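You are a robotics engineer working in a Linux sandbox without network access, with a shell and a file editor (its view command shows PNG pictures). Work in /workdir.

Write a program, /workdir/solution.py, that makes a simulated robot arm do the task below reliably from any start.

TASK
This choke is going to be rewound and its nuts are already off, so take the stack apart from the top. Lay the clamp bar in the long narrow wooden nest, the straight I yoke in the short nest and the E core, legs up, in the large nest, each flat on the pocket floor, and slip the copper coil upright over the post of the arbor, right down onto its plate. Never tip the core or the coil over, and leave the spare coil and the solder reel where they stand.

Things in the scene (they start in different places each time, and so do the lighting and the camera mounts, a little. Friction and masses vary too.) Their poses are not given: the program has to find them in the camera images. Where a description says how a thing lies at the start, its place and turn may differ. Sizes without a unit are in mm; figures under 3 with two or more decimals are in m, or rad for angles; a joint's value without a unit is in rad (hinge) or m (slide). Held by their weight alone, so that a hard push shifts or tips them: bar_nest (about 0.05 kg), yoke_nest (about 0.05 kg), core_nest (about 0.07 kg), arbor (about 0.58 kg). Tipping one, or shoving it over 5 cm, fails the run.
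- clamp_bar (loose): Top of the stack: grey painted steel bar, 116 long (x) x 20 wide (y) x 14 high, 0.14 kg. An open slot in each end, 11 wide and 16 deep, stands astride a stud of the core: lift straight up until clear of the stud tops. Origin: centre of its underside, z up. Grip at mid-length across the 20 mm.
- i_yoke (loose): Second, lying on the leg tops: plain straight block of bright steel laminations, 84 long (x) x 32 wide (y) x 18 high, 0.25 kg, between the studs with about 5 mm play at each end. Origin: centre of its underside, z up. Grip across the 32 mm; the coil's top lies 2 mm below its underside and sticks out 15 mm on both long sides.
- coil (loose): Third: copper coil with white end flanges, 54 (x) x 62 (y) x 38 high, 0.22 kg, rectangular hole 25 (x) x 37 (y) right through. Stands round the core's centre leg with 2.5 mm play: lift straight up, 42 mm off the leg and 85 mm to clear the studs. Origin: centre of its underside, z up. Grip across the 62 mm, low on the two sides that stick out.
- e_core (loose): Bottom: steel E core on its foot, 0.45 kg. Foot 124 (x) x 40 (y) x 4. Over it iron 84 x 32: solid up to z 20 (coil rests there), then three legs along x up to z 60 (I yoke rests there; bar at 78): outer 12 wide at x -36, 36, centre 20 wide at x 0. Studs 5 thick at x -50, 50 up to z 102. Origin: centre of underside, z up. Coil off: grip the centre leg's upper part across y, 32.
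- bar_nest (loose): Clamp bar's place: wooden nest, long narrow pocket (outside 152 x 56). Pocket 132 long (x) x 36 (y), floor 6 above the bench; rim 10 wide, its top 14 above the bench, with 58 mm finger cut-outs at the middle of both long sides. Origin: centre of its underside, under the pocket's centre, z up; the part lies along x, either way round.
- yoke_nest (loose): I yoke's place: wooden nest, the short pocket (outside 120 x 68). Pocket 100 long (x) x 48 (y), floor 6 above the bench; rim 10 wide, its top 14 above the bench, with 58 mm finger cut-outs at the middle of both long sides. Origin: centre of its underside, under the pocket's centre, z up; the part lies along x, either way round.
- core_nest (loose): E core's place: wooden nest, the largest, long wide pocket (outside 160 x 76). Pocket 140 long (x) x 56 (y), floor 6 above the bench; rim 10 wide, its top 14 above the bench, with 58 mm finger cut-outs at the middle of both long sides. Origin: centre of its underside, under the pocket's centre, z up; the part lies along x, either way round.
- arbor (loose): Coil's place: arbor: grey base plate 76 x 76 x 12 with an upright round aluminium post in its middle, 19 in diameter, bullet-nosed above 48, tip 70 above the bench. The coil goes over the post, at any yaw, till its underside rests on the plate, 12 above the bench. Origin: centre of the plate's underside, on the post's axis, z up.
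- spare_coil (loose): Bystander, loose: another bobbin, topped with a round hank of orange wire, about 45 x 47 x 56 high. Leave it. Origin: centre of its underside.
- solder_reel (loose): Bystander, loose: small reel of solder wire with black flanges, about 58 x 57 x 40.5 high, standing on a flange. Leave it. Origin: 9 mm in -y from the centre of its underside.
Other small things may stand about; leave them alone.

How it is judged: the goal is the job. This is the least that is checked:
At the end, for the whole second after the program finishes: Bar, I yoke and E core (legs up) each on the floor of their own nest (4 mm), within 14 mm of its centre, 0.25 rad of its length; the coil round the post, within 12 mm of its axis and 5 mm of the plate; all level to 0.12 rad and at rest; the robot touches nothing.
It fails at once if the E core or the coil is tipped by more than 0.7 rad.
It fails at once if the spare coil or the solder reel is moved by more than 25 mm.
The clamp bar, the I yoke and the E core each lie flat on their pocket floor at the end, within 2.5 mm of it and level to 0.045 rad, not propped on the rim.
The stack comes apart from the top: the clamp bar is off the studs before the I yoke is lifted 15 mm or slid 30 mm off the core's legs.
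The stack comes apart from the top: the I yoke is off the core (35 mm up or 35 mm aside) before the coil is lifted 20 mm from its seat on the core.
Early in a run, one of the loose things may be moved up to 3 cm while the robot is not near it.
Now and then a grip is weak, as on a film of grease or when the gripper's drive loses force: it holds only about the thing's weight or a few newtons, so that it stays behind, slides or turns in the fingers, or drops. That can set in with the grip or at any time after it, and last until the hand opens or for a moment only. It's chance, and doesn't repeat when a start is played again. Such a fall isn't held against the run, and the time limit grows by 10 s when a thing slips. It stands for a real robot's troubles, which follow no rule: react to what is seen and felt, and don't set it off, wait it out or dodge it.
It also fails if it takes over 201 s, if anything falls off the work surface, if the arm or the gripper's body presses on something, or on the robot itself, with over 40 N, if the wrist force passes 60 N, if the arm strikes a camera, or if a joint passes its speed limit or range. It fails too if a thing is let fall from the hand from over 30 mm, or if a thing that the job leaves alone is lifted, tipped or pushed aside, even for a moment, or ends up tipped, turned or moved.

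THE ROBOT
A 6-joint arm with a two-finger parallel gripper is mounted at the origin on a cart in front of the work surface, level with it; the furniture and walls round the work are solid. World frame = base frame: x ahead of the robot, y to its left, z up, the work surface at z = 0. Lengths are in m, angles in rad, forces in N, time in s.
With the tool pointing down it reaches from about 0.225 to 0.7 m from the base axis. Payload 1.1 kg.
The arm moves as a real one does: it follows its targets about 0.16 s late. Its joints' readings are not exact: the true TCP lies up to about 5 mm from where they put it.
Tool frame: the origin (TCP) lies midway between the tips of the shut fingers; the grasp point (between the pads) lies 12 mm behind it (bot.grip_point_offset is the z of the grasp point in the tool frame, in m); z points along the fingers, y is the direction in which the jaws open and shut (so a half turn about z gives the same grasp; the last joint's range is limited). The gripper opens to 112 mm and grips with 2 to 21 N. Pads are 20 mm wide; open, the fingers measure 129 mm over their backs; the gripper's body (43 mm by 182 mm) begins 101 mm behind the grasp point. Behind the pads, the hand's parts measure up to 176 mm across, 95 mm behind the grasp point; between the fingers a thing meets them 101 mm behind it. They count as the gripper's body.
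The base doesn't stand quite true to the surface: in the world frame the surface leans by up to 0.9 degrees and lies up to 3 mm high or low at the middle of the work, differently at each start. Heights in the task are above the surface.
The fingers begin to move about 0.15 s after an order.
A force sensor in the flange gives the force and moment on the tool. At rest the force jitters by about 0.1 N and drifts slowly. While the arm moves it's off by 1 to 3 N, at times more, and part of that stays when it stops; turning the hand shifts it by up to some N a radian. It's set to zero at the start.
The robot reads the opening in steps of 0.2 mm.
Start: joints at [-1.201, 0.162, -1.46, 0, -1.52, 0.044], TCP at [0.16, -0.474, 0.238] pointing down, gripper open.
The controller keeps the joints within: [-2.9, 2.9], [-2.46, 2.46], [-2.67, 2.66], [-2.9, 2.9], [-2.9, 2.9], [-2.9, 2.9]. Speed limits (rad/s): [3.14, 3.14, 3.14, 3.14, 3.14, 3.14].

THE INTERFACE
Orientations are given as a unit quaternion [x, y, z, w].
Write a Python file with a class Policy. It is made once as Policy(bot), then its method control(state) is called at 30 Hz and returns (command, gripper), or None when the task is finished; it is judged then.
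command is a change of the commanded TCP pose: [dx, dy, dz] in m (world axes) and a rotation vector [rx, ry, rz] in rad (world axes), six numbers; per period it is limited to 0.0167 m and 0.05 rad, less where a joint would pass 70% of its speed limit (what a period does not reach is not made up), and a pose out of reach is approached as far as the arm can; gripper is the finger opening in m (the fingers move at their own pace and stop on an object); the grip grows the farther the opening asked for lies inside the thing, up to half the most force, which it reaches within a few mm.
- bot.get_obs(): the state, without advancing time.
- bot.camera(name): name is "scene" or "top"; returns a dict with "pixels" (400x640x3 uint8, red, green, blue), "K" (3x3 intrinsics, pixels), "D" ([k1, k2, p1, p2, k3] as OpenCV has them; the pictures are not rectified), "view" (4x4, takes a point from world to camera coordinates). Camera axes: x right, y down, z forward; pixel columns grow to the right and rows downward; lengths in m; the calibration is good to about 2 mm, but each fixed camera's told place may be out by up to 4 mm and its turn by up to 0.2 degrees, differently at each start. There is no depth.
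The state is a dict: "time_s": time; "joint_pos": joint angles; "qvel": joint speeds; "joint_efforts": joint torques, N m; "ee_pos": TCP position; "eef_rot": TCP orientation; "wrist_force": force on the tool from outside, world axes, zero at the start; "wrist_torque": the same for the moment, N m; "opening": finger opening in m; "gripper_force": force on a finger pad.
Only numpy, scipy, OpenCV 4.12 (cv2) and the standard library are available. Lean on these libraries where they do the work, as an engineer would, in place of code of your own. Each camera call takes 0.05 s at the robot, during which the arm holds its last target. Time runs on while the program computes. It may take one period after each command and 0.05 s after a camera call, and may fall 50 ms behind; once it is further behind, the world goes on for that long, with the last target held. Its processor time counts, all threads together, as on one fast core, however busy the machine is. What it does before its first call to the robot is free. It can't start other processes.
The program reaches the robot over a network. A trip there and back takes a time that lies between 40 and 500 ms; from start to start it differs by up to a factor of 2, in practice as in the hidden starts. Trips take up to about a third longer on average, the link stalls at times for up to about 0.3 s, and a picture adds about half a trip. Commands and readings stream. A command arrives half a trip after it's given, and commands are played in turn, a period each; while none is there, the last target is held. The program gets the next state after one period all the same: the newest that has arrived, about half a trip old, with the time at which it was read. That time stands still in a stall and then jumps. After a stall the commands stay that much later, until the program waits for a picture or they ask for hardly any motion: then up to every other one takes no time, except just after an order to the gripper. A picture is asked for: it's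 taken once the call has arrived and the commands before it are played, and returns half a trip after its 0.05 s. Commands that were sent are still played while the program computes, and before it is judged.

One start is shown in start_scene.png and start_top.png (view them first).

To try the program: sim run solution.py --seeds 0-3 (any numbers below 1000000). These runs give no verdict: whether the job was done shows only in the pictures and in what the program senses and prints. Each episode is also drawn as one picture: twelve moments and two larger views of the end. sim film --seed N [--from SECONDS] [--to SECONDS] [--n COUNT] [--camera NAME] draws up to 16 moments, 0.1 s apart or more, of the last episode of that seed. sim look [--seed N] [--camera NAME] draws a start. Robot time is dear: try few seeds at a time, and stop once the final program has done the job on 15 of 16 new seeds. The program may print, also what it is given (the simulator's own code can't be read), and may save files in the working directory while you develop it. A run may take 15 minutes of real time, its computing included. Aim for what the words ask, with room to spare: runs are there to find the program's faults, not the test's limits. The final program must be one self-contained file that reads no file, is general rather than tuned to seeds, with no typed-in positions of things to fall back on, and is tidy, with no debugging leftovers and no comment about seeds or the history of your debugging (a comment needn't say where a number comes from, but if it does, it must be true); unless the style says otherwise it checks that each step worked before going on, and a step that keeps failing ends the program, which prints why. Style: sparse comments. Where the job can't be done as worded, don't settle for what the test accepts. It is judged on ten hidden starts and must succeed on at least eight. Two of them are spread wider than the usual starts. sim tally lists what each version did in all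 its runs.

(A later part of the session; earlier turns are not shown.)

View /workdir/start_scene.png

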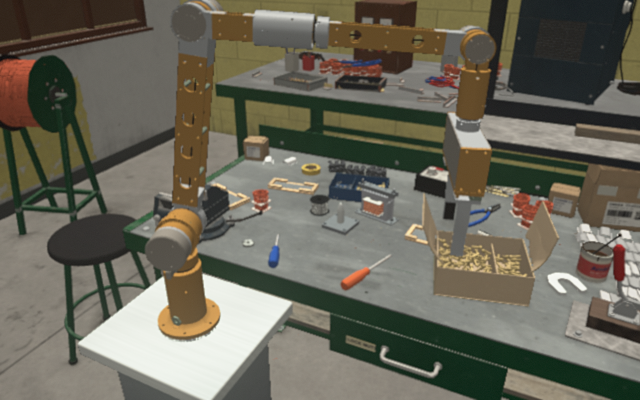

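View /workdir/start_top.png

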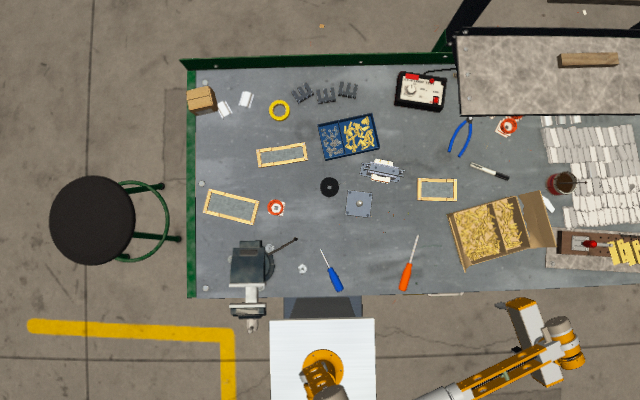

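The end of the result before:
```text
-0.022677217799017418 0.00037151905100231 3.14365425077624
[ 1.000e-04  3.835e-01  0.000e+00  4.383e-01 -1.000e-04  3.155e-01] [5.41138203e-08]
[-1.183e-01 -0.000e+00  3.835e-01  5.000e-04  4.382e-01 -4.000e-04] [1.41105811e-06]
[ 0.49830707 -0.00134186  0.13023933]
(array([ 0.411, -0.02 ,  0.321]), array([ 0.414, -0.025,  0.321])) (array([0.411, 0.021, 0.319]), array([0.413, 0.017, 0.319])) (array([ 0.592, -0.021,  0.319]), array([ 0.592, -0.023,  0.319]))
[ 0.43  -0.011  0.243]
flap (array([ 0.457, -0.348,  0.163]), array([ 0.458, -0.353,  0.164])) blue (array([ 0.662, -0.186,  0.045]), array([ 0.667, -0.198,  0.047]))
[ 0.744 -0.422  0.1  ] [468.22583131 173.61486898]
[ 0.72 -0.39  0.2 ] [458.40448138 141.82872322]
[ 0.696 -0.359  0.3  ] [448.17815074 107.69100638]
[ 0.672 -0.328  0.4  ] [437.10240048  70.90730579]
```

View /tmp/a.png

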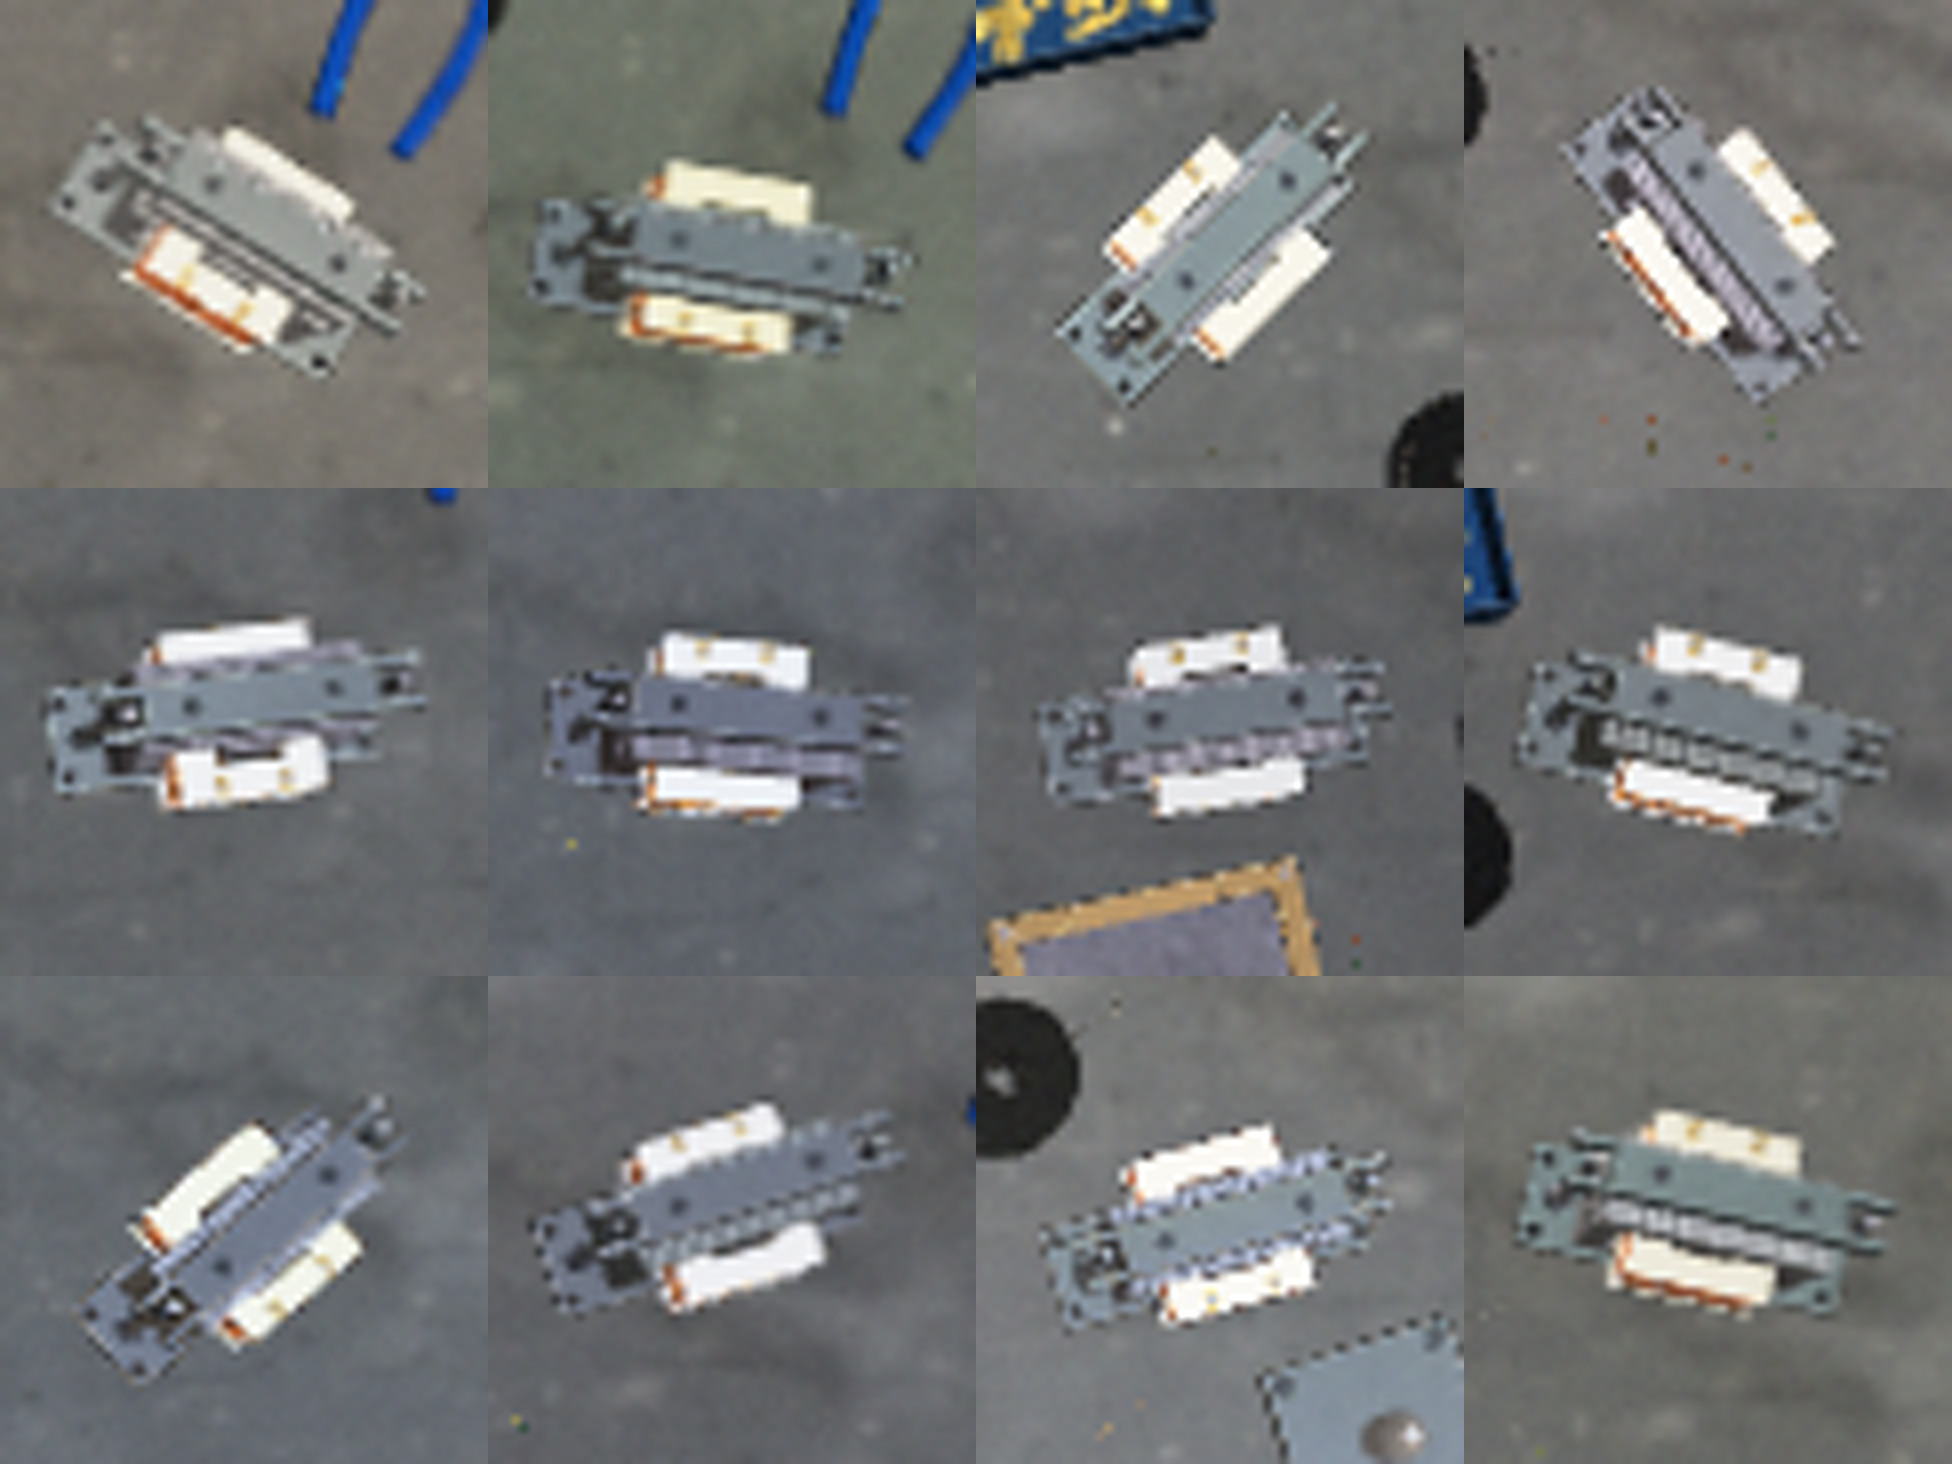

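```bash
cd /workdir; cat > p1.py <<'E'
"""Take a choke apart: bar, yoke and core go into their nests, the coil onto the arbor.

Things are found in the top camera by template search and refined by fitting drawn models.
The top of the hand ties the camera to the arm, and touch gives the height of the bench.
A pose is [x, y, z, yaw]; lengths are in m, except in the model drawings, which are in mm.
"""
from collections import namedtuple

import cv2
import numpy as np
from scipy import ndimage
from scipy.interpolate import CubicSpline
from scipy.optimize import least_squares
from scipy.spatial.transform import Rotation
from scipy.special import expit

cv2.setNumThreads(1)

MM = 1e-3
RATE = 30
MAP_ORIGIN = np.array([0.2, -0.5])
MAP_CELL = 2.5 * MM
MAP_SHAPE = (260, 420)
MAP_XY = MAP_ORIGIN + MAP_CELL * np.moveaxis(np.indices(MAP_SHAPE), 0, -1)
REACH = (0.26, 0.73)

# Faces with the same shade name are taken to have the same, unknown, colour.
Prism = namedtuple("Prism", "outline bottom top top_shade side_shade")


def rectangle(length, width, x=0.0, y=0.0):
    return np.array([[-1, -1], [1, -1], [1, 1], [-1, 1]]) * [length / 2, width / 2] + [x, y]


def block(length, width, bottom, top, top_shade, side_shade=None, x=0, y=0):
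    return Prism(rectangle(length, width, x, y) * MM, bottom * MM, top * MM, top_shade, side_shade)


def peg(diameter, bottom, top, top_shade, side_shade=None, x=0, y=0):
    turn = np.arange(8) * np.pi / 4
    outline = np.c_[np.cos(turn), np.sin(turn)] * diameter * 0.52 + [x, y]
    return Prism(outline * MM, bottom * MM, top * MM, top_shade, side_shade)


def nest_model(length, width):
    return [block(length + 20, width + 20, 0, 12, "rim", "rim side"), block(length, width, 11, 11, "floor")]


MODELS = {
    "bar": [block(84, 20, 0, 14, "bar", "bar side")]
    + [block(18, 4.5, 0, 14, "bar", "bar side", x, y) for x in (-49, 49) for y in (-7.75, 7.75)]
    + [peg(6, 14, 14, "bar mark", x=x) for x in (-26, 26)],
    "yoke": [block(84, 32, 0, 18, "yoke", "yoke side")],
    "coil": [block(54, 62, 0, 2, "flange"), block(51, 59, 2, 36, "copper", "copper"),
             block(54, 62, 36, 38, "flange"), block(25, 37, 38, 38, "hole")],
    "core": [block(124, 40, 0, 4, "foot", "foot side"), block(84, 32, 4, 20, "iron", "iron side")]
    + [peg(6, 4, 4, "foot mark", x=x, y=y) for x in (-56, 56) for y in (-14, 14)]
    + [block(w, 32, 20, 60, "iron", "iron side", x) for x, w in ((-36, 12), (0, 20), (36, 12))]
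    + [peg(5, 4, 102, "stud", "stud side", x) for x in (-50, 50)],
    "bar nest": nest_model(132, 36),
    "yoke nest": nest_model(100, 48),
    "core nest": nest_model(140, 56),
    "arbor": [block(76, 76, 0, 12, "plate", "plate side")]
    + [peg(8, 12, 12, "screw", x=x, y=y) for x in (-30, 30) for y in (-30, 30)]
    + [peg(19, 12, 54, "post", "post side"), peg(7, 66, 66, "tip")],
}

# seat: underside above the core's when stacked; grip: finger tips above the part's underside;
# rest: underside above the bench at the goal.
Part = namedtuple("Part", "length width height seat grip grip_width weight goal rest")
PARTS = {
    "bar": Part(0.116, 0.020, 0.014, 0.078, 0.0035, 0.020, 1.4, "bar nest", 0.006),
    "yoke": Part(0.084, 0.032, 0.018, 0.060, 0.004, 0.032, 2.5, "yoke nest", 0.006),
    "coil": Part(0.054, 0.062, 0.038, 0.020, 0.007, 0.062, 2.2, "arbor", 0.012),
    "core": Part(0.124, 0.040, 0.102, 0.000, 0.034, 0.032, 4.4, "core nest", 0.006),
}
POCKETS = {"bar nest": (0.132, 0.036), "yoke nest": (0.100, 0.048), "core nest": (0.140, 0.056)}

HAND_TOP = 0.189
HAND_PLATE = (0.043, 0.172)
SHOULDER_HEIGHT, UPPER_ARM, WRIST_LENGTH = 0.197, 0.3835, 0.3155


class Failure(Exception):
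    pass


def turned(xy, yaw):
    c, s = np.cos(yaw), np.sin(yaw)
    return np.asarray(xy) @ np.array([[c, s], [-s, c]])


def placed(outline, pose, height=0.0):
    xy = turned(outline, pose[3]) + pose[:2]
    return np.c_[xy, np.full(len(xy), pose[2] + height)]


def raised(pose, height):
    return pose + np.array([0, 0, height, 0])


def wrapped(angle, period=np.pi):
    return (angle + period / 2) % period - period / 2


def distance(a, b):
    return np.hypot(*(a[:2] - b[:2]))


def cells(xy):
    return (xy - MAP_ORIGIN) / MAP_CELL


class Picture:
    def __init__(self, shot):
        self.raw = shot["pixels"].astype(np.float32)
        self.rgb = cv2.GaussianBlur(self.raw, (0, 0), 0.7)
        self.K, self.D, self.view = (np.array(shot[key], float) for key in ("K", "D", "view"))
        self.eye = np.linalg.inv(self.view)[:3, 3]

    def project(self, points):
        local = points @ self.view[:3, :3].T + self.view[:3, 3]
        pixels = cv2.projectPoints(local.reshape(-1, 3), np.zeros(3), np.zeros(3), self.K, self.D)[0]
        return pixels.reshape(points.shape[:-1] + (2,))

    def at_height(self, pose, z):
        """The pose that looks the same in this picture but lies at height z."""
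        ray = pose[:3] - self.eye
        return np.r_[self.eye + ray * (z - self.eye[2]) / ray[2], pose[3]]

    def plan_view(self, image, z):
        """Resample an image onto the map, as if all in it lay at height z."""
        corner = self.view @ np.r_[MAP_ORIGIN, z, 1]
        map_to_camera = np.c_[self.view[:3, [1, 0]] * MAP_CELL, corner[:3]]
        u, v = cv2.initUndistortRectifyMap(self.K, self.D, np.linalg.inv(map_to_camera), np.eye(3),
                                           MAP_SHAPE[::-1], cv2.CV_32FC1)
        return cv2.remap(image, u, v, cv2.INTER_LINEAR)

    def faces(self, things):
        """Shade names and image polygons of (name, pose) things, in drawing order."""
        prisms = [(prism, pose) for name, pose in things for prism in MODELS[name]]
        prisms.sort(key=lambda item: item[1][2] + (item[0].top + item[0].bottom) / 2
                    + (0.03 if item[0].top_shade == "floor" else 0) * 0)
        rings = [placed(prism.outline, pose, z) for prism, pose in prisms for z in (prism.bottom, prism.top)]
        rings = np.split(self.project(np.vstack(rings)), np.cumsum([len(ring) for ring in rings]))
        faces = []
        for (prism, _), bottom, top in zip(prisms, rings[0::2], rings[1::2]):
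            if prism.side_shade:
                faces.append((prism.side_shade, convex_hull(np.vstack([bottom, top]))))
            faces.append((prism.top_shade, convex_hull(top)))
        return faces

    def mask(self, polygons, grow=0):
        mask = np.zeros(self.rgb.shape[:2], np.uint8)
        for polygon in polygons:
            cv2.fillConvexPoly(mask, np.round(polygon * 16).astype(np.int32), 1, shift=4)
        return cv2.dilate(mask, cv2.getStructuringElement(cv2.MORPH_ELLIPSE, (2 * grow + 1,) * 2)) > 0

    def silhouette(self, things, grow=0):
        return self.mask([polygon for _, polygon in self.faces(things)], grow)


def convex_hull(points):
    return points[cv2.convexHull(points.astype(np.float32), returnPoints=False)[:, 0]]


def coverage(polygon, pixels):
    """How much of each blurred pixel a convex polygon covers."""
    edges = np.roll(polygon, -1, 0) - polygon
    inward = edges[:, ::-1] * [-1, 1] / (np.hypot(*edges.T)[:, None] + 1e-9)
    depth = inward @ pixels.T - (inward * polygon).sum(1)[:, None]
    return expit(2.3 * depth.min(0))


def fit(picture, members, pose, others=(), backdrop=None):
    """Refine x, y and yaw of a rigid group of (name, height) members by drawing and comparing.

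    Returns the pose and the share of the image's contrast that the drawing leaves unexplained.
    """
    def group(step):
        moved = pose + np.array([step[0] * MM, step[1] * MM, 0, step[2] * 0.02])
        return moved, [(name, raised(moved, height)) for name, height in members]

    def residual(step):
        faces = picture.faces(group(step)[1] + list(others))
        shades = {shade: np.zeros(len(pixels)) for shade, _ in faces}
        open_share = np.ones(len(pixels))
        for shade, polygon in reversed(faces):
            share = coverage(polygon, pixels) * open_share
            shades[shade] += share
            open_share -= share
        basis, target = list(shades.values()), seen
        if backdrop is None:
            basis.append(open_share)
        else:
            target = seen - open_share[:, None] * backdrop[rows, columns]
        basis = np.array(basis)
        colours = np.linalg.solve(basis @ basis.T + 0.05 * np.eye(len(basis)), basis @ target + 0.05 * seen.mean(0))
        return (basis.T @ colours - target).ravel()

    for _ in range(2):
        rows, columns = np.nonzero(picture.silhouette(group(np.zeros(3))[1], 3))
        pixels, seen = np.c_[columns, rows].astype(float), picture.rgb[rows, columns]
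        result = least_squares(residual, np.zeros(3), loss="soft_l1", f_scale=10, ftol=1e-3, max_nfev=12, x_scale=3)
        pose = group(result.x)[0]
        if np.abs(result.x).max() < 2:
            break
    reference = seen.mean(0) if backdrop is None else backdrop[rows, columns]
    return pose, np.mean(result.fun ** 2) / np.mean((seen - reference) ** 2)


def search(feature, patches, z, near=None, period=np.pi, count=1):
    """Best (score, pose) matches in a plan view of a template of (value, outline) patches."""
    half = int(max(np.hypot(*outline.T).max() for _, outline in patches) / MAP_CELL) + 1
    radius = np.linalg.norm(MAP_XY, axis=2)
    allowed = (radius > REACH[0]) & (radius < REACH[1])
    if near is not None:
        allowed &= near
    rows, columns = ndimage.find_objects(allowed.astype(np.uint8))[0]
    window = np.pad(feature, half)[rows.start:rows.stop + 2 * half, columns.start:columns.stop + 2 * half]
    yaws = np.arange(0, period - 1e-6, np.pi / 36)
    scores = []
    for yaw in yaws:
        template = np.zeros((2 * half + 1,) * 2, np.float32)
        for value, outline in patches:
            corners = (turned(outline, yaw) / MAP_CELL + half)[:, ::-1]
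            cv2.fillConvexPoly(template, np.round(corners * 16).astype(np.int32), value, shift=4)
        scores.append(cv2.matchTemplate(window, template / template[template > 0].sum(), cv2.TM_CCORR))
    best = np.where(allowed[rows, columns], np.max(scores, 0), -np.inf)
    xy, matches = MAP_XY[rows, columns], []
    for _ in range(count):
        i, j = np.unravel_index(best.argmax(), best.shape)
        matches.append((best[i, j], np.r_[xy[i, j], z, yaws[np.argmax([s[i, j] for s in scores])]]))
        best[np.linalg.norm(xy - xy[i, j], axis=2) < 0.02] = -np.inf
    return matches


def bench_colour(picture):
    return np.median(picture.plan_view(picture.rgb, 0)[::4, ::4].reshape(-1, 3), 0)


def find_nest(picture, name, near=None):
    ratio = picture.plan_view(picture.rgb, 0.012) / bench_colour(picture)
    wood = np.clip((ratio[..., :2].mean(2) - ratio[..., 2]) / 0.4, 0, 1)
    length, width = POCKETS[name]
    bands = ((-0.6, 0.032), (0, 0.023), (1, 0.017), (0, 0.0), (-0.6, -0.008), (0, -0.022))
    return search(wood, [(value, rectangle(length + d, width + d)) for value, d in bands], 0, near)[0]


def find_stack(picture, near=None):
    ratio = picture.plan_view(picture.rgb, 0.058) / bench_colour(picture)
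    white = np.clip((ratio.min(2) - 1.35) / 0.4, 0, 1)
    patches = [(-0.7, rectangle(0.076, 0.084)), (0, rectangle(0.058, 0.066)), (1, rectangle(0.050, 0.058)),
               (0, rectangle(0.058, 0.036)), (-0.7, rectangle(0.076, 0.012))]
    return search(white, patches, 0, near)[0]


def find_arbor(picture, near=None):
    plan = picture.plan_view(picture.rgb, 0.012) / bench_colour(picture)
    slope = np.hypot(cv2.Sobel(plan, -1, 1, 0), cv2.Sobel(plan, -1, 0, 1)).max(2)
    patches = [(-0.4, rectangle(0.096, 0.096)), (0, rectangle(0.086, 0.086)), (1, rectangle(0.078, 0.078)),
               (0, rectangle(0.070, 0.070)), (-0.7, rectangle(0.064, 0.064)), (0, rectangle(0.042, 0.042)),
               (1, rectangle(0.018, 0.018))]
    patches += [(1, rectangle(0.01, 0.01, x, y)) for x in (-0.03, 0.03) for y in (-0.03, 0.03)]
    return search(np.clip(slope / 0.5, 0, 1), patches, 0, near, np.pi / 2, count=3)


def find_hand(picture, pose):
    """Where the white top plate of the hand puts the TCP in the picture, or None."""
    half = np.array(HAND_PLATE) / 2
    along, across = np.linspace(-0.078, 0.078, 40), np.linspace(-0.015, 0.015, 10)
    spots, normals = [], []
    for sign in (-1, 1):
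        spots += [(sign * half[0], y) for y in along] + [(x, sign * half[1]) for x in across]
        normals += [(sign, 0)] * len(along) + [(0, sign)] * len(across)
    spots, normals = np.array(spots), np.array(normals)
    lever = spots[:, 0] * normals[:, 1] - spots[:, 1] * normals[:, 0]
    pose = pose.copy()
    for span in (0.016, 0.005):
        offsets = np.arange(-span, span, 0.25 * MM)
        scan = spots[:, None] + normals[:, None] * offsets[:, None]
        u, v = picture.project(placed(scan.reshape(-1, 2), pose, HAND_TOP)).T
        profile = ndimage.map_coordinates(picture.rgb[..., 2], [v, u], order=1).reshape(len(spots), -1)
        white = np.percentile(profile[:, 0], 75)
        fall = -ndimage.gaussian_filter1d(profile, 5, order=1, mode="nearest")
        edge = fall.argmax(1)
        inside = profile[np.arange(len(edge)), np.maximum(edge - 16, 0)]
        good = (np.abs(inside / white - 1) < 0.1) & (fall.max(1) > 0.012 * white)
        design = np.c_[normals, lever][good]
        result = least_squares(lambda s: design @ s - offsets[edge[good]] / MM, np.zeros(3), loss="cauchy", f_scale=0.7)
        pose += np.r_[turned(result.x[:2], pose[3]), 0, result.x[2]] * MM
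    agree = np.abs(design[np.abs(result.fun) < 1.2, :2]).sum(0)
    return pose if agree[0] >= 20 and agree[1] >= 6 else None


E
sed -i 's|^        prisms.sort(key=lambda item: item\[1\]\[2\] + (item\[0\].top + item\[0\].bottom) / 2$|        prisms.sort(key=lambda item: item[1][2] + (item[0].top + item[0].bottom) / 2)|; /0.03 if item\[0\].top_shade/d' p1.py
cat > t1.py <<'E'
from v import *
import p1 as S,time
from scipy.spatial.transform import Rotation as R
np.set_printoptions(precision=4,suppress=True)
def draw(pic,things,r=32,f=7):
    P=things[0][1];c=np.round(pic.project(P[None,:3]+[0,0,.02])[0])
    im=cv2.resize(cv2.getRectSubPix(pic.raw.astype('u1')[...,::-1].copy(),(2*r+1,2*r+1),tuple(c)),None,fx=f,fy=f,interpolation=cv2.INTER_CUBIC)
    for s,p in pic.faces(things):
        if 'side' not in s: cv2.polylines(im,[np.round(((p-c+r+.5)*f-.5)*16).astype('i4')],True,(0,0,255),1,cv2.LINE_AA,4)
    return im
if __name__=='__main__':
  A=[];B=[];C=[]
  for i in range(16):
    d=pickle.load(open(f'data/s{i}.pkl','rb'));pic=S.Picture(d['top'][0]);t=time.process_time();print('seed',i)
    for n in S.POCKETS:
        sc,p=S.find_nest(pic,n);q,e=S.fit(pic,[(n,0)],p);print(' ',n,round(sc,2),q,round(e,3),(q-p))
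        if n=='yoke nest':C.append(draw(pic,[(n,q)]))
    m=[(n,P.seat) for n,P in S.PARTS.items()]
    sc,p=S.find_stack(pic);q,e=S.fit(pic,m,p);th=[(n,S.raised(q,h)) for n,h in m];b=S.fit(pic,[('bar',0)],th[0][1],th[1:]);print('  stack',round(sc,2),q,round(e,3),q-p,'bar',b[0]-th[0][1]);A.append(draw(pic,th))
    r=[(sc,)+S.fit(pic,[('arbor',0)],p) for sc,p in S.find_arbor(pic)];print('  arbor',r[0][1],[(round(float(a),2),round(float(c),2)) for a,b,c in r]);B.append(draw(pic,[('arbor',r[0][1])]))
    print('  t',time.process_time()-t)
  for n,x in zip('abc',(A,B,C)):cv2.imwrite(f'/tmp/{n}.png',grid(x,4))
  log,pics=pickle.load(open('data/hand0.pkl','rb'))
  for p in pics:
    M=R.from_quat(p['st']['eef_rot']).as_matrix();P=np.r_[p['st']['ee_pos'],np.arctan2(M[1,0],M[0,0])]
    h=S.find_hand(S.Picture(p['top']),P);print(P,None if h is None else (h-P)*1e3)
E
OMP_NUM_THREADS=1 python3 t1.py
```

View /tmp/a.png

View /tmp/b.png

```text
seed 0
  bar nest 0.92 [0.6042 0.2906 0.     1.7191] 0.119 [ 0.0017  0.0006  0.     -0.0262]
  yoke nest 0.94 [ 0.4642 -0.1637  0.      1.2496] 0.043 [-0.0008 -0.0012  0.      0.0279]
  core nest 0.9 [0.5735 0.0542 0.     1.2575] 0.047 [0.001  0.0017 0.     0.0357]
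  stack 0.82 [ 0.5982 -0.3635  0.      1.0143] 0.097 [-0.0018 -0.001   0.     -0.0329] bar [ 0.0001 -0.0007  0.      0.0029]
  arbor [0.4264 0.0665 0.     1.3632] [(0.59, 0.37), (0.3, 0.6), (0.28, 0.73)]
  t 0.6792136130000002
seed 1
  bar nest 0.93 [0.4504 0.0218 0.     1.5171] 0.075 [ 0.0004 -0.0007  0.      0.0336]
  yoke nest 0.93 [0.6662 0.18   0.     1.6013] 0.065 [0.0012 0.     0.     0.0305]
  core nest 0.93 [0.4757 0.2451 0.     1.8653] 0.057 [0.0007 0.0001 0.     0.0327]
  stack 0.86 [ 0.5858 -0.3443  0.      1.3868] 0.115 [-0.0017  0.0007  0.     -0.0095] bar [-0.0016  0.0002  0.      0.0008]
  arbor [ 0.5212 -0.1457  0.      1.5505] [(0.63, 0.12), (0.31, 0.63), (0.3, 0.93)]
  t 0.565156905
seed 2
  bar nest 0.94 [ 0.5204 -0.0079  0.      1.284 ] 0.052 [ 0.0004 -0.0004  0.     -0.025 ]
  yoke nest 0.93 [ 0.4072 -0.161   0.      1.345 ] 0.047 [-0.0003 -0.001   0.      0.036 ]
  core nest 0.96 [0.64   0.1553 0.     1.3081] 0.044 [-0.      0.0003  0.     -0.0009]
  stack 0.96 [ 0.5773 -0.1845  0.      2.3054] 0.07 [-0.0002  0.0005  0.     -0.0508] bar [ 0.0007 -0.0019  0.      0.0106]
  arbor [0.5875 0.3098 0.     0.0864] [(0.65, 0.25), (0.31, 0.58), (0.3, 0.81)]
  t 0.5918337410000001
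seed 3
  bar nest 0.91 [ 0.4754 -0.0644  0.      1.3561] 0.09 [ 0.0004  0.0006  0.     -0.0401]
  yoke nest 0.93 [ 0.3932 -0.2901  0.      1.5956] 0.147 [ 0.0007 -0.0001  0.      0.0248]
  core nest 0.93 [0.6032 0.147  0.     1.6287] 0.09 [ 0.0007 -0.0005  0.     -0.0294]
  stack 0.92 [ 0.5289 -0.2499  0.      0.6373] 0.093 [-0.0011  0.0001  0.      0.0265] bar [-0.0005 -0.0014  0.     -0.0007]
  arbor [0.5616 0.2988 0.     0.2995] [(0.63, 0.2), (0.32, 0.53), (0.29, 0.88)]
  t 0.551600197
seed 4
  bar nest 0.92 [ 0.4406 -0.0083  0.      1.3584] 0.059 [ 0.0006 -0.0008  0.     -0.0379]
  yoke nest 0.97 [ 0.5399 -0.1572  0.      1.5555] 0.084 [-0.0001  0.0003  0.     -0.0153]
  core nest 0.94 [0.5414 0.2599 0.     1.298 ] 0.066 [ 0.0014  0.0024  0.     -0.011 ]
  stack 0.97 [ 0.5627 -0.3097  0.      1.6569] 0.095 [ 0.0002  0.0003  0.     -0.0012] bar [0.0015 0.0005 0.     0.0018]
  arbor [0.6895 0.1311 0.     1.483 ] [(0.69, 0.08), (0.3, 0.79), (0.3, 0.76)]
  t 0.5768372359999998
seed 5
  bar nest 0.91 [0.5965 0.0888 0.     1.2759] 0.053 [ 0.0015  0.0013  0.     -0.0331]
  yoke nest 0.94 [0.5365 0.2789 0.     1.395 ] 0.091 [ 0.0015  0.0014  0.     -0.0013]
  core nest 0.92 [ 0.4225 -0.1637  0.      1.432 ] 0.045 [-0.     -0.0012  0.      0.0357]
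  stack 0.92 [ 0.5704 -0.275   0.      1.4616] 0.1 [ 0.0004 -0.      0.     -0.0219] bar [ 0.0006 -0.0009  0.      0.0003]
  arbor [0.4515 0.1085 0.     0.2203] [(0.66, 0.29), (0.32, 0.82), (0.3, 0.66)]
  t 0.608003166
seed 6
  bar nest 0.93 [0.6446 0.1951 0.     1.4674] 0.098 [-0.0004  0.0001  0.     -0.0161]
  yoke nest 0.93 [ 0.4469 -0.1519  0.      1.8055] 0.065 [-0.0006  0.0006  0.     -0.0271]
  core nest 0.96 [0.5226 0.0328 0.     1.4934] 0.107 [0.0001 0.0003 0.     0.0099]
  stack 0.98 [ 0.542  -0.1681  0.      1.7457] 0.058 [-0.0005 -0.0006  0.      0.0004] bar [0.0002 0.0004 0.     0.0129]
  arbor [0.4676 0.1919 0.     0.1915] [(0.68, 0.19), (0.31, 0.85), (0.3, 0.64)]
  t 0.5018754770000005
seed 7
  bar nest 0.91 [0.6325 0.1365 0.     1.7841] 0.102 [-0.      0.0015  0.      0.0388]
  yoke nest 0.92 [0.532  0.3077 0.     1.4332] 0.11 [-0.0005  0.0002  0.      0.037 ]
  core nest 0.97 [ 0.5025 -0.0168  0.      1.4006] 0.061 [0.     0.0007 0.     0.0043]
  stack 0.95 [ 0.6112 -0.2563  0.      1.3208] 0.119 [-0.0013 -0.0013  0.      0.0118] bar [-0.0005 -0.0005  0.     -0.0042]
  arbor [ 0.4469 -0.2728  0.      0.0431] [(0.69, 0.13), (0.29, 0.81), (0.29, 0.98)]
  t 0.555307397
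seed 8
  bar nest 0.94 [0.6815 0.106  0.     1.4914] 0.125 [0.0015 0.001  0.     0.0078]
  yoke nest 0.93 [ 0.3652 -0.2984  0.      1.4221] 0.177 [ 0.0002 -0.0009  0.      0.0258]
  core nest 0.95 [ 0.4331 -0.1146  0.      1.7627] 0.086 [0.0006 0.0004 0.     0.0174]
  stack 0.93 [ 0.5529 -0.2889  0.      2.2445] 0.059 [ 0.0004 -0.0014  0.     -0.0245] bar [ 0.0009 -0.0001  0.      0.0061]
  arbor [ 0.51    0.3395  0.     -0.0429] [(0.57, 0.53), (0.31, 0.55), (0.3, 0.76)]
  t 0.6131631640000004
seed 9
  bar nest 0.91 [ 0.4935 -0.0029  0.      1.6088] 0.065 [ 0.001  -0.0004  0.      0.0381]
  yoke nest 0.95 [0.5424 0.3111 0.     1.5652] 0.168 [-0.0001  0.0011  0.     -0.0056]
  core nest 0.89 [ 0.4478 -0.2566  0.      1.8788] 0.042 [ 0.0003 -0.0016  0.     -0.041 ]
  stack 0.99 [ 0.6136 -0.2968  0.      1.8891] 0.066 [ 0.0011  0.0007  0.     -0.0308] bar [ 0.0007  0.0002  0.     -0.0184]
  arbor [0.6407 0.1144 0.     1.3937] [(0.69, 0.14), (0.31, 0.92), (0.31, 0.82)]
  t 0.5685112159999992
seed 10
  bar nest 0.92 [0.483  0.0279 0.     1.794 ] 0.056 [ 0.0005  0.0004  0.     -0.0386]
  yoke nest 0.92 [0.466  0.2409 0.     1.4686] 0.07 [ 0.001   0.0009  0.     -0.015 ]
  core nest 0.9 [0.6309 0.1736 0.     1.3455] 0.059 [0.0009 0.0011 0.     0.0365]
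  stack 0.92 [ 0.53   -0.1933  0.      1.8199] 0.07 [ 0.     -0.0008  0.     -0.0127] bar [-0.0013 -0.0006  0.     -0.0057]
  arbor [ 0.4488 -0.259   0.      0.289 ] [(0.63, 0.14), (0.3, 0.6), (0.28, 0.75)]
  t 0.5310439799999997
seed 11
  bar nest 0.94 [0.5131 0.2936 0.     1.3357] 0.256 [0.0006 0.0011 0.     0.0267]
  yoke nest 0.97 [0.6234 0.1366 0.     1.5826] 0.128 [0.0009 0.0016 0.     0.0118]
  core nest 0.93 [ 0.5026 -0.0119  0.      1.2714] 0.064 [ 0.0001  0.0006  0.     -0.0376]
  stack 0.88 [ 0.6124 -0.2798  0.      1.3532] 0.108 [-0.0001  0.0002  0.     -0.0431] bar [-0.      0.0003  0.      0.0058]
  arbor [ 0.4548 -0.2768  0.      0.1922] [(0.67, 0.21), (0.32, 0.68), (0.31, 0.85)]
  t 0.6826759319999995
seed 12
  bar nest 0.95 [0.5076 0.2612 0.     1.3201] 0.057 [0.0001 0.0012 0.     0.0111]
  yoke nest 0.95 [ 0.3842 -0.1938  0.      1.6004] 0.087 [-0.0008 -0.0013  0.      0.0296]
  core nest 0.93 [0.4973 0.0696 0.     1.3679] 0.066 [-0.0002 -0.0004  0.     -0.0284]
  stack 0.96 [ 0.4961 -0.2001  0.      1.9835] 0.064 [ 0.0011 -0.0001  0.     -0.0236] bar [ 0.0001 -0.0001  0.     -0.001 ]
  arbor [0.6238 0.1649 0.     1.5369] [(0.7, 0.08), (0.31, 0.62), (0.3, 0.82)]
  t 0.6705437229999998
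seed 13
  bar nest 0.92 [0.6743 0.123  0.     1.2499] 0.068 [-0.0007  0.0005  0.      0.0281]
  yoke nest 0.92 [ 0.5265 -0.0337  0.      1.7799] 0.082 [-0.001   0.0013  0.      0.0346]
  core nest 0.94 [0.5004 0.1972 0.     1.4185] 0.062 [ 0.0004 -0.0003  0.      0.0223]
  stack 0.96 [ 0.5685 -0.2733  0.      2.7262] 0.079 [ 0.001  -0.0008  0.      0.0209] bar [ 0.0022 -0.0002  0.     -0.0013]
  arbor [ 0.5606 -0.3777  0.      1.5391] [(0.65, 0.09), (0.3, 0.6), (0.29, 0.84)]
  t 0.6078759680000001
seed 14
  bar nest 0.92 [ 0.4919 -0.0084  0.      1.7169] 0.123 [-0.0006  0.0016  0.     -0.0284]
  yoke nest 0.93 [0.5372 0.2959 0.     1.2898] 0.117 [-0.0003  0.0009  0.     -0.0192]
  core nest 0.92 [0.6416 0.1316 0.     1.8145] 0.064 [-0.0009  0.0016  0.     -0.0181]
  stack 0.93 [ 0.6226 -0.2893  0.      1.8755] 0.07 [ 0.0001  0.0007  0.     -0.0444] bar [-0.0012  0.0014  0.      0.0006]
  arbor [ 0.4576 -0.2596  0.      0.0117] [(0.68, 0.17), (0.32, 0.54), (0.29, 0.83)]
  t 0.53181455
seed 15
  bar nest 0.9 [0.5364 0.3071 0.     1.4714] 0.267 [ 0.0014 -0.0004  0.     -0.0121]
  yoke nest 0.92 [ 0.5797 -0.113   0.      1.8012] 0.085 [-0.0003 -0.0005  0.     -0.0314]
  core nest 0.93 [0.5732 0.0945 0.     1.2779] 0.093 [ 0.0007 -0.0005  0.     -0.0311]
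  stack 0.93 [ 0.536  -0.3135  0.      1.0122] 0.081 [-0.0015 -0.001   0.     -0.035 ] bar [-0.001  -0.0004  0.     -0.0087]
  arbor [ 0.4489 -0.1359  0.      0.2594] [(0.71, 0.2), (0.32, 0.85), (0.3, 0.66)]
  t 0.5079310550000002
[ 0.3483 -0.2013  0.2501 -1.573 ] [ 3.6589  2.6213  0.     -9.2666]
[ 0.5782 -0.2014  0.1401 -1.5732] [ 3.1752  2.7837  0.     -2.149 ]
[ 0.5483 -0.1513  0.1402 -0.773 ] None
[ 0.4983 -0.0013  0.1302 -1.5731] [ 3.1963  2.8968  0.     -8.0171]
[ 0.4682  0.0787  0.1001 -1.5729] [ 2.9025  2.6062  0.     -3.7073]
[ 0.5183  0.3286  0.1001 -1.2732] [ 2.971   2.7039  0.     -8.2595]
[ 0.6283  0.1986  0.1001 -1.5734] [ 2.7895  2.8944  0.     -5.8054]
[ 0.4185 -0.1216  0.12   -1.5734] [  2.3418   2.2536   0.     -21.7347]
[ 0.2483 -0.0014  0.2501 -1.5731] [ 3.8548  0.7179  0.     -0.0981]
[ 0.3484 -0.0715  0.0152 -1.5732] [  1.4047   2.6443   0.     -18.5473]
[ 0.3482 -0.0714  0.0501 -1.5731] [  1.6432   1.8708   0.     -24.5219]
```

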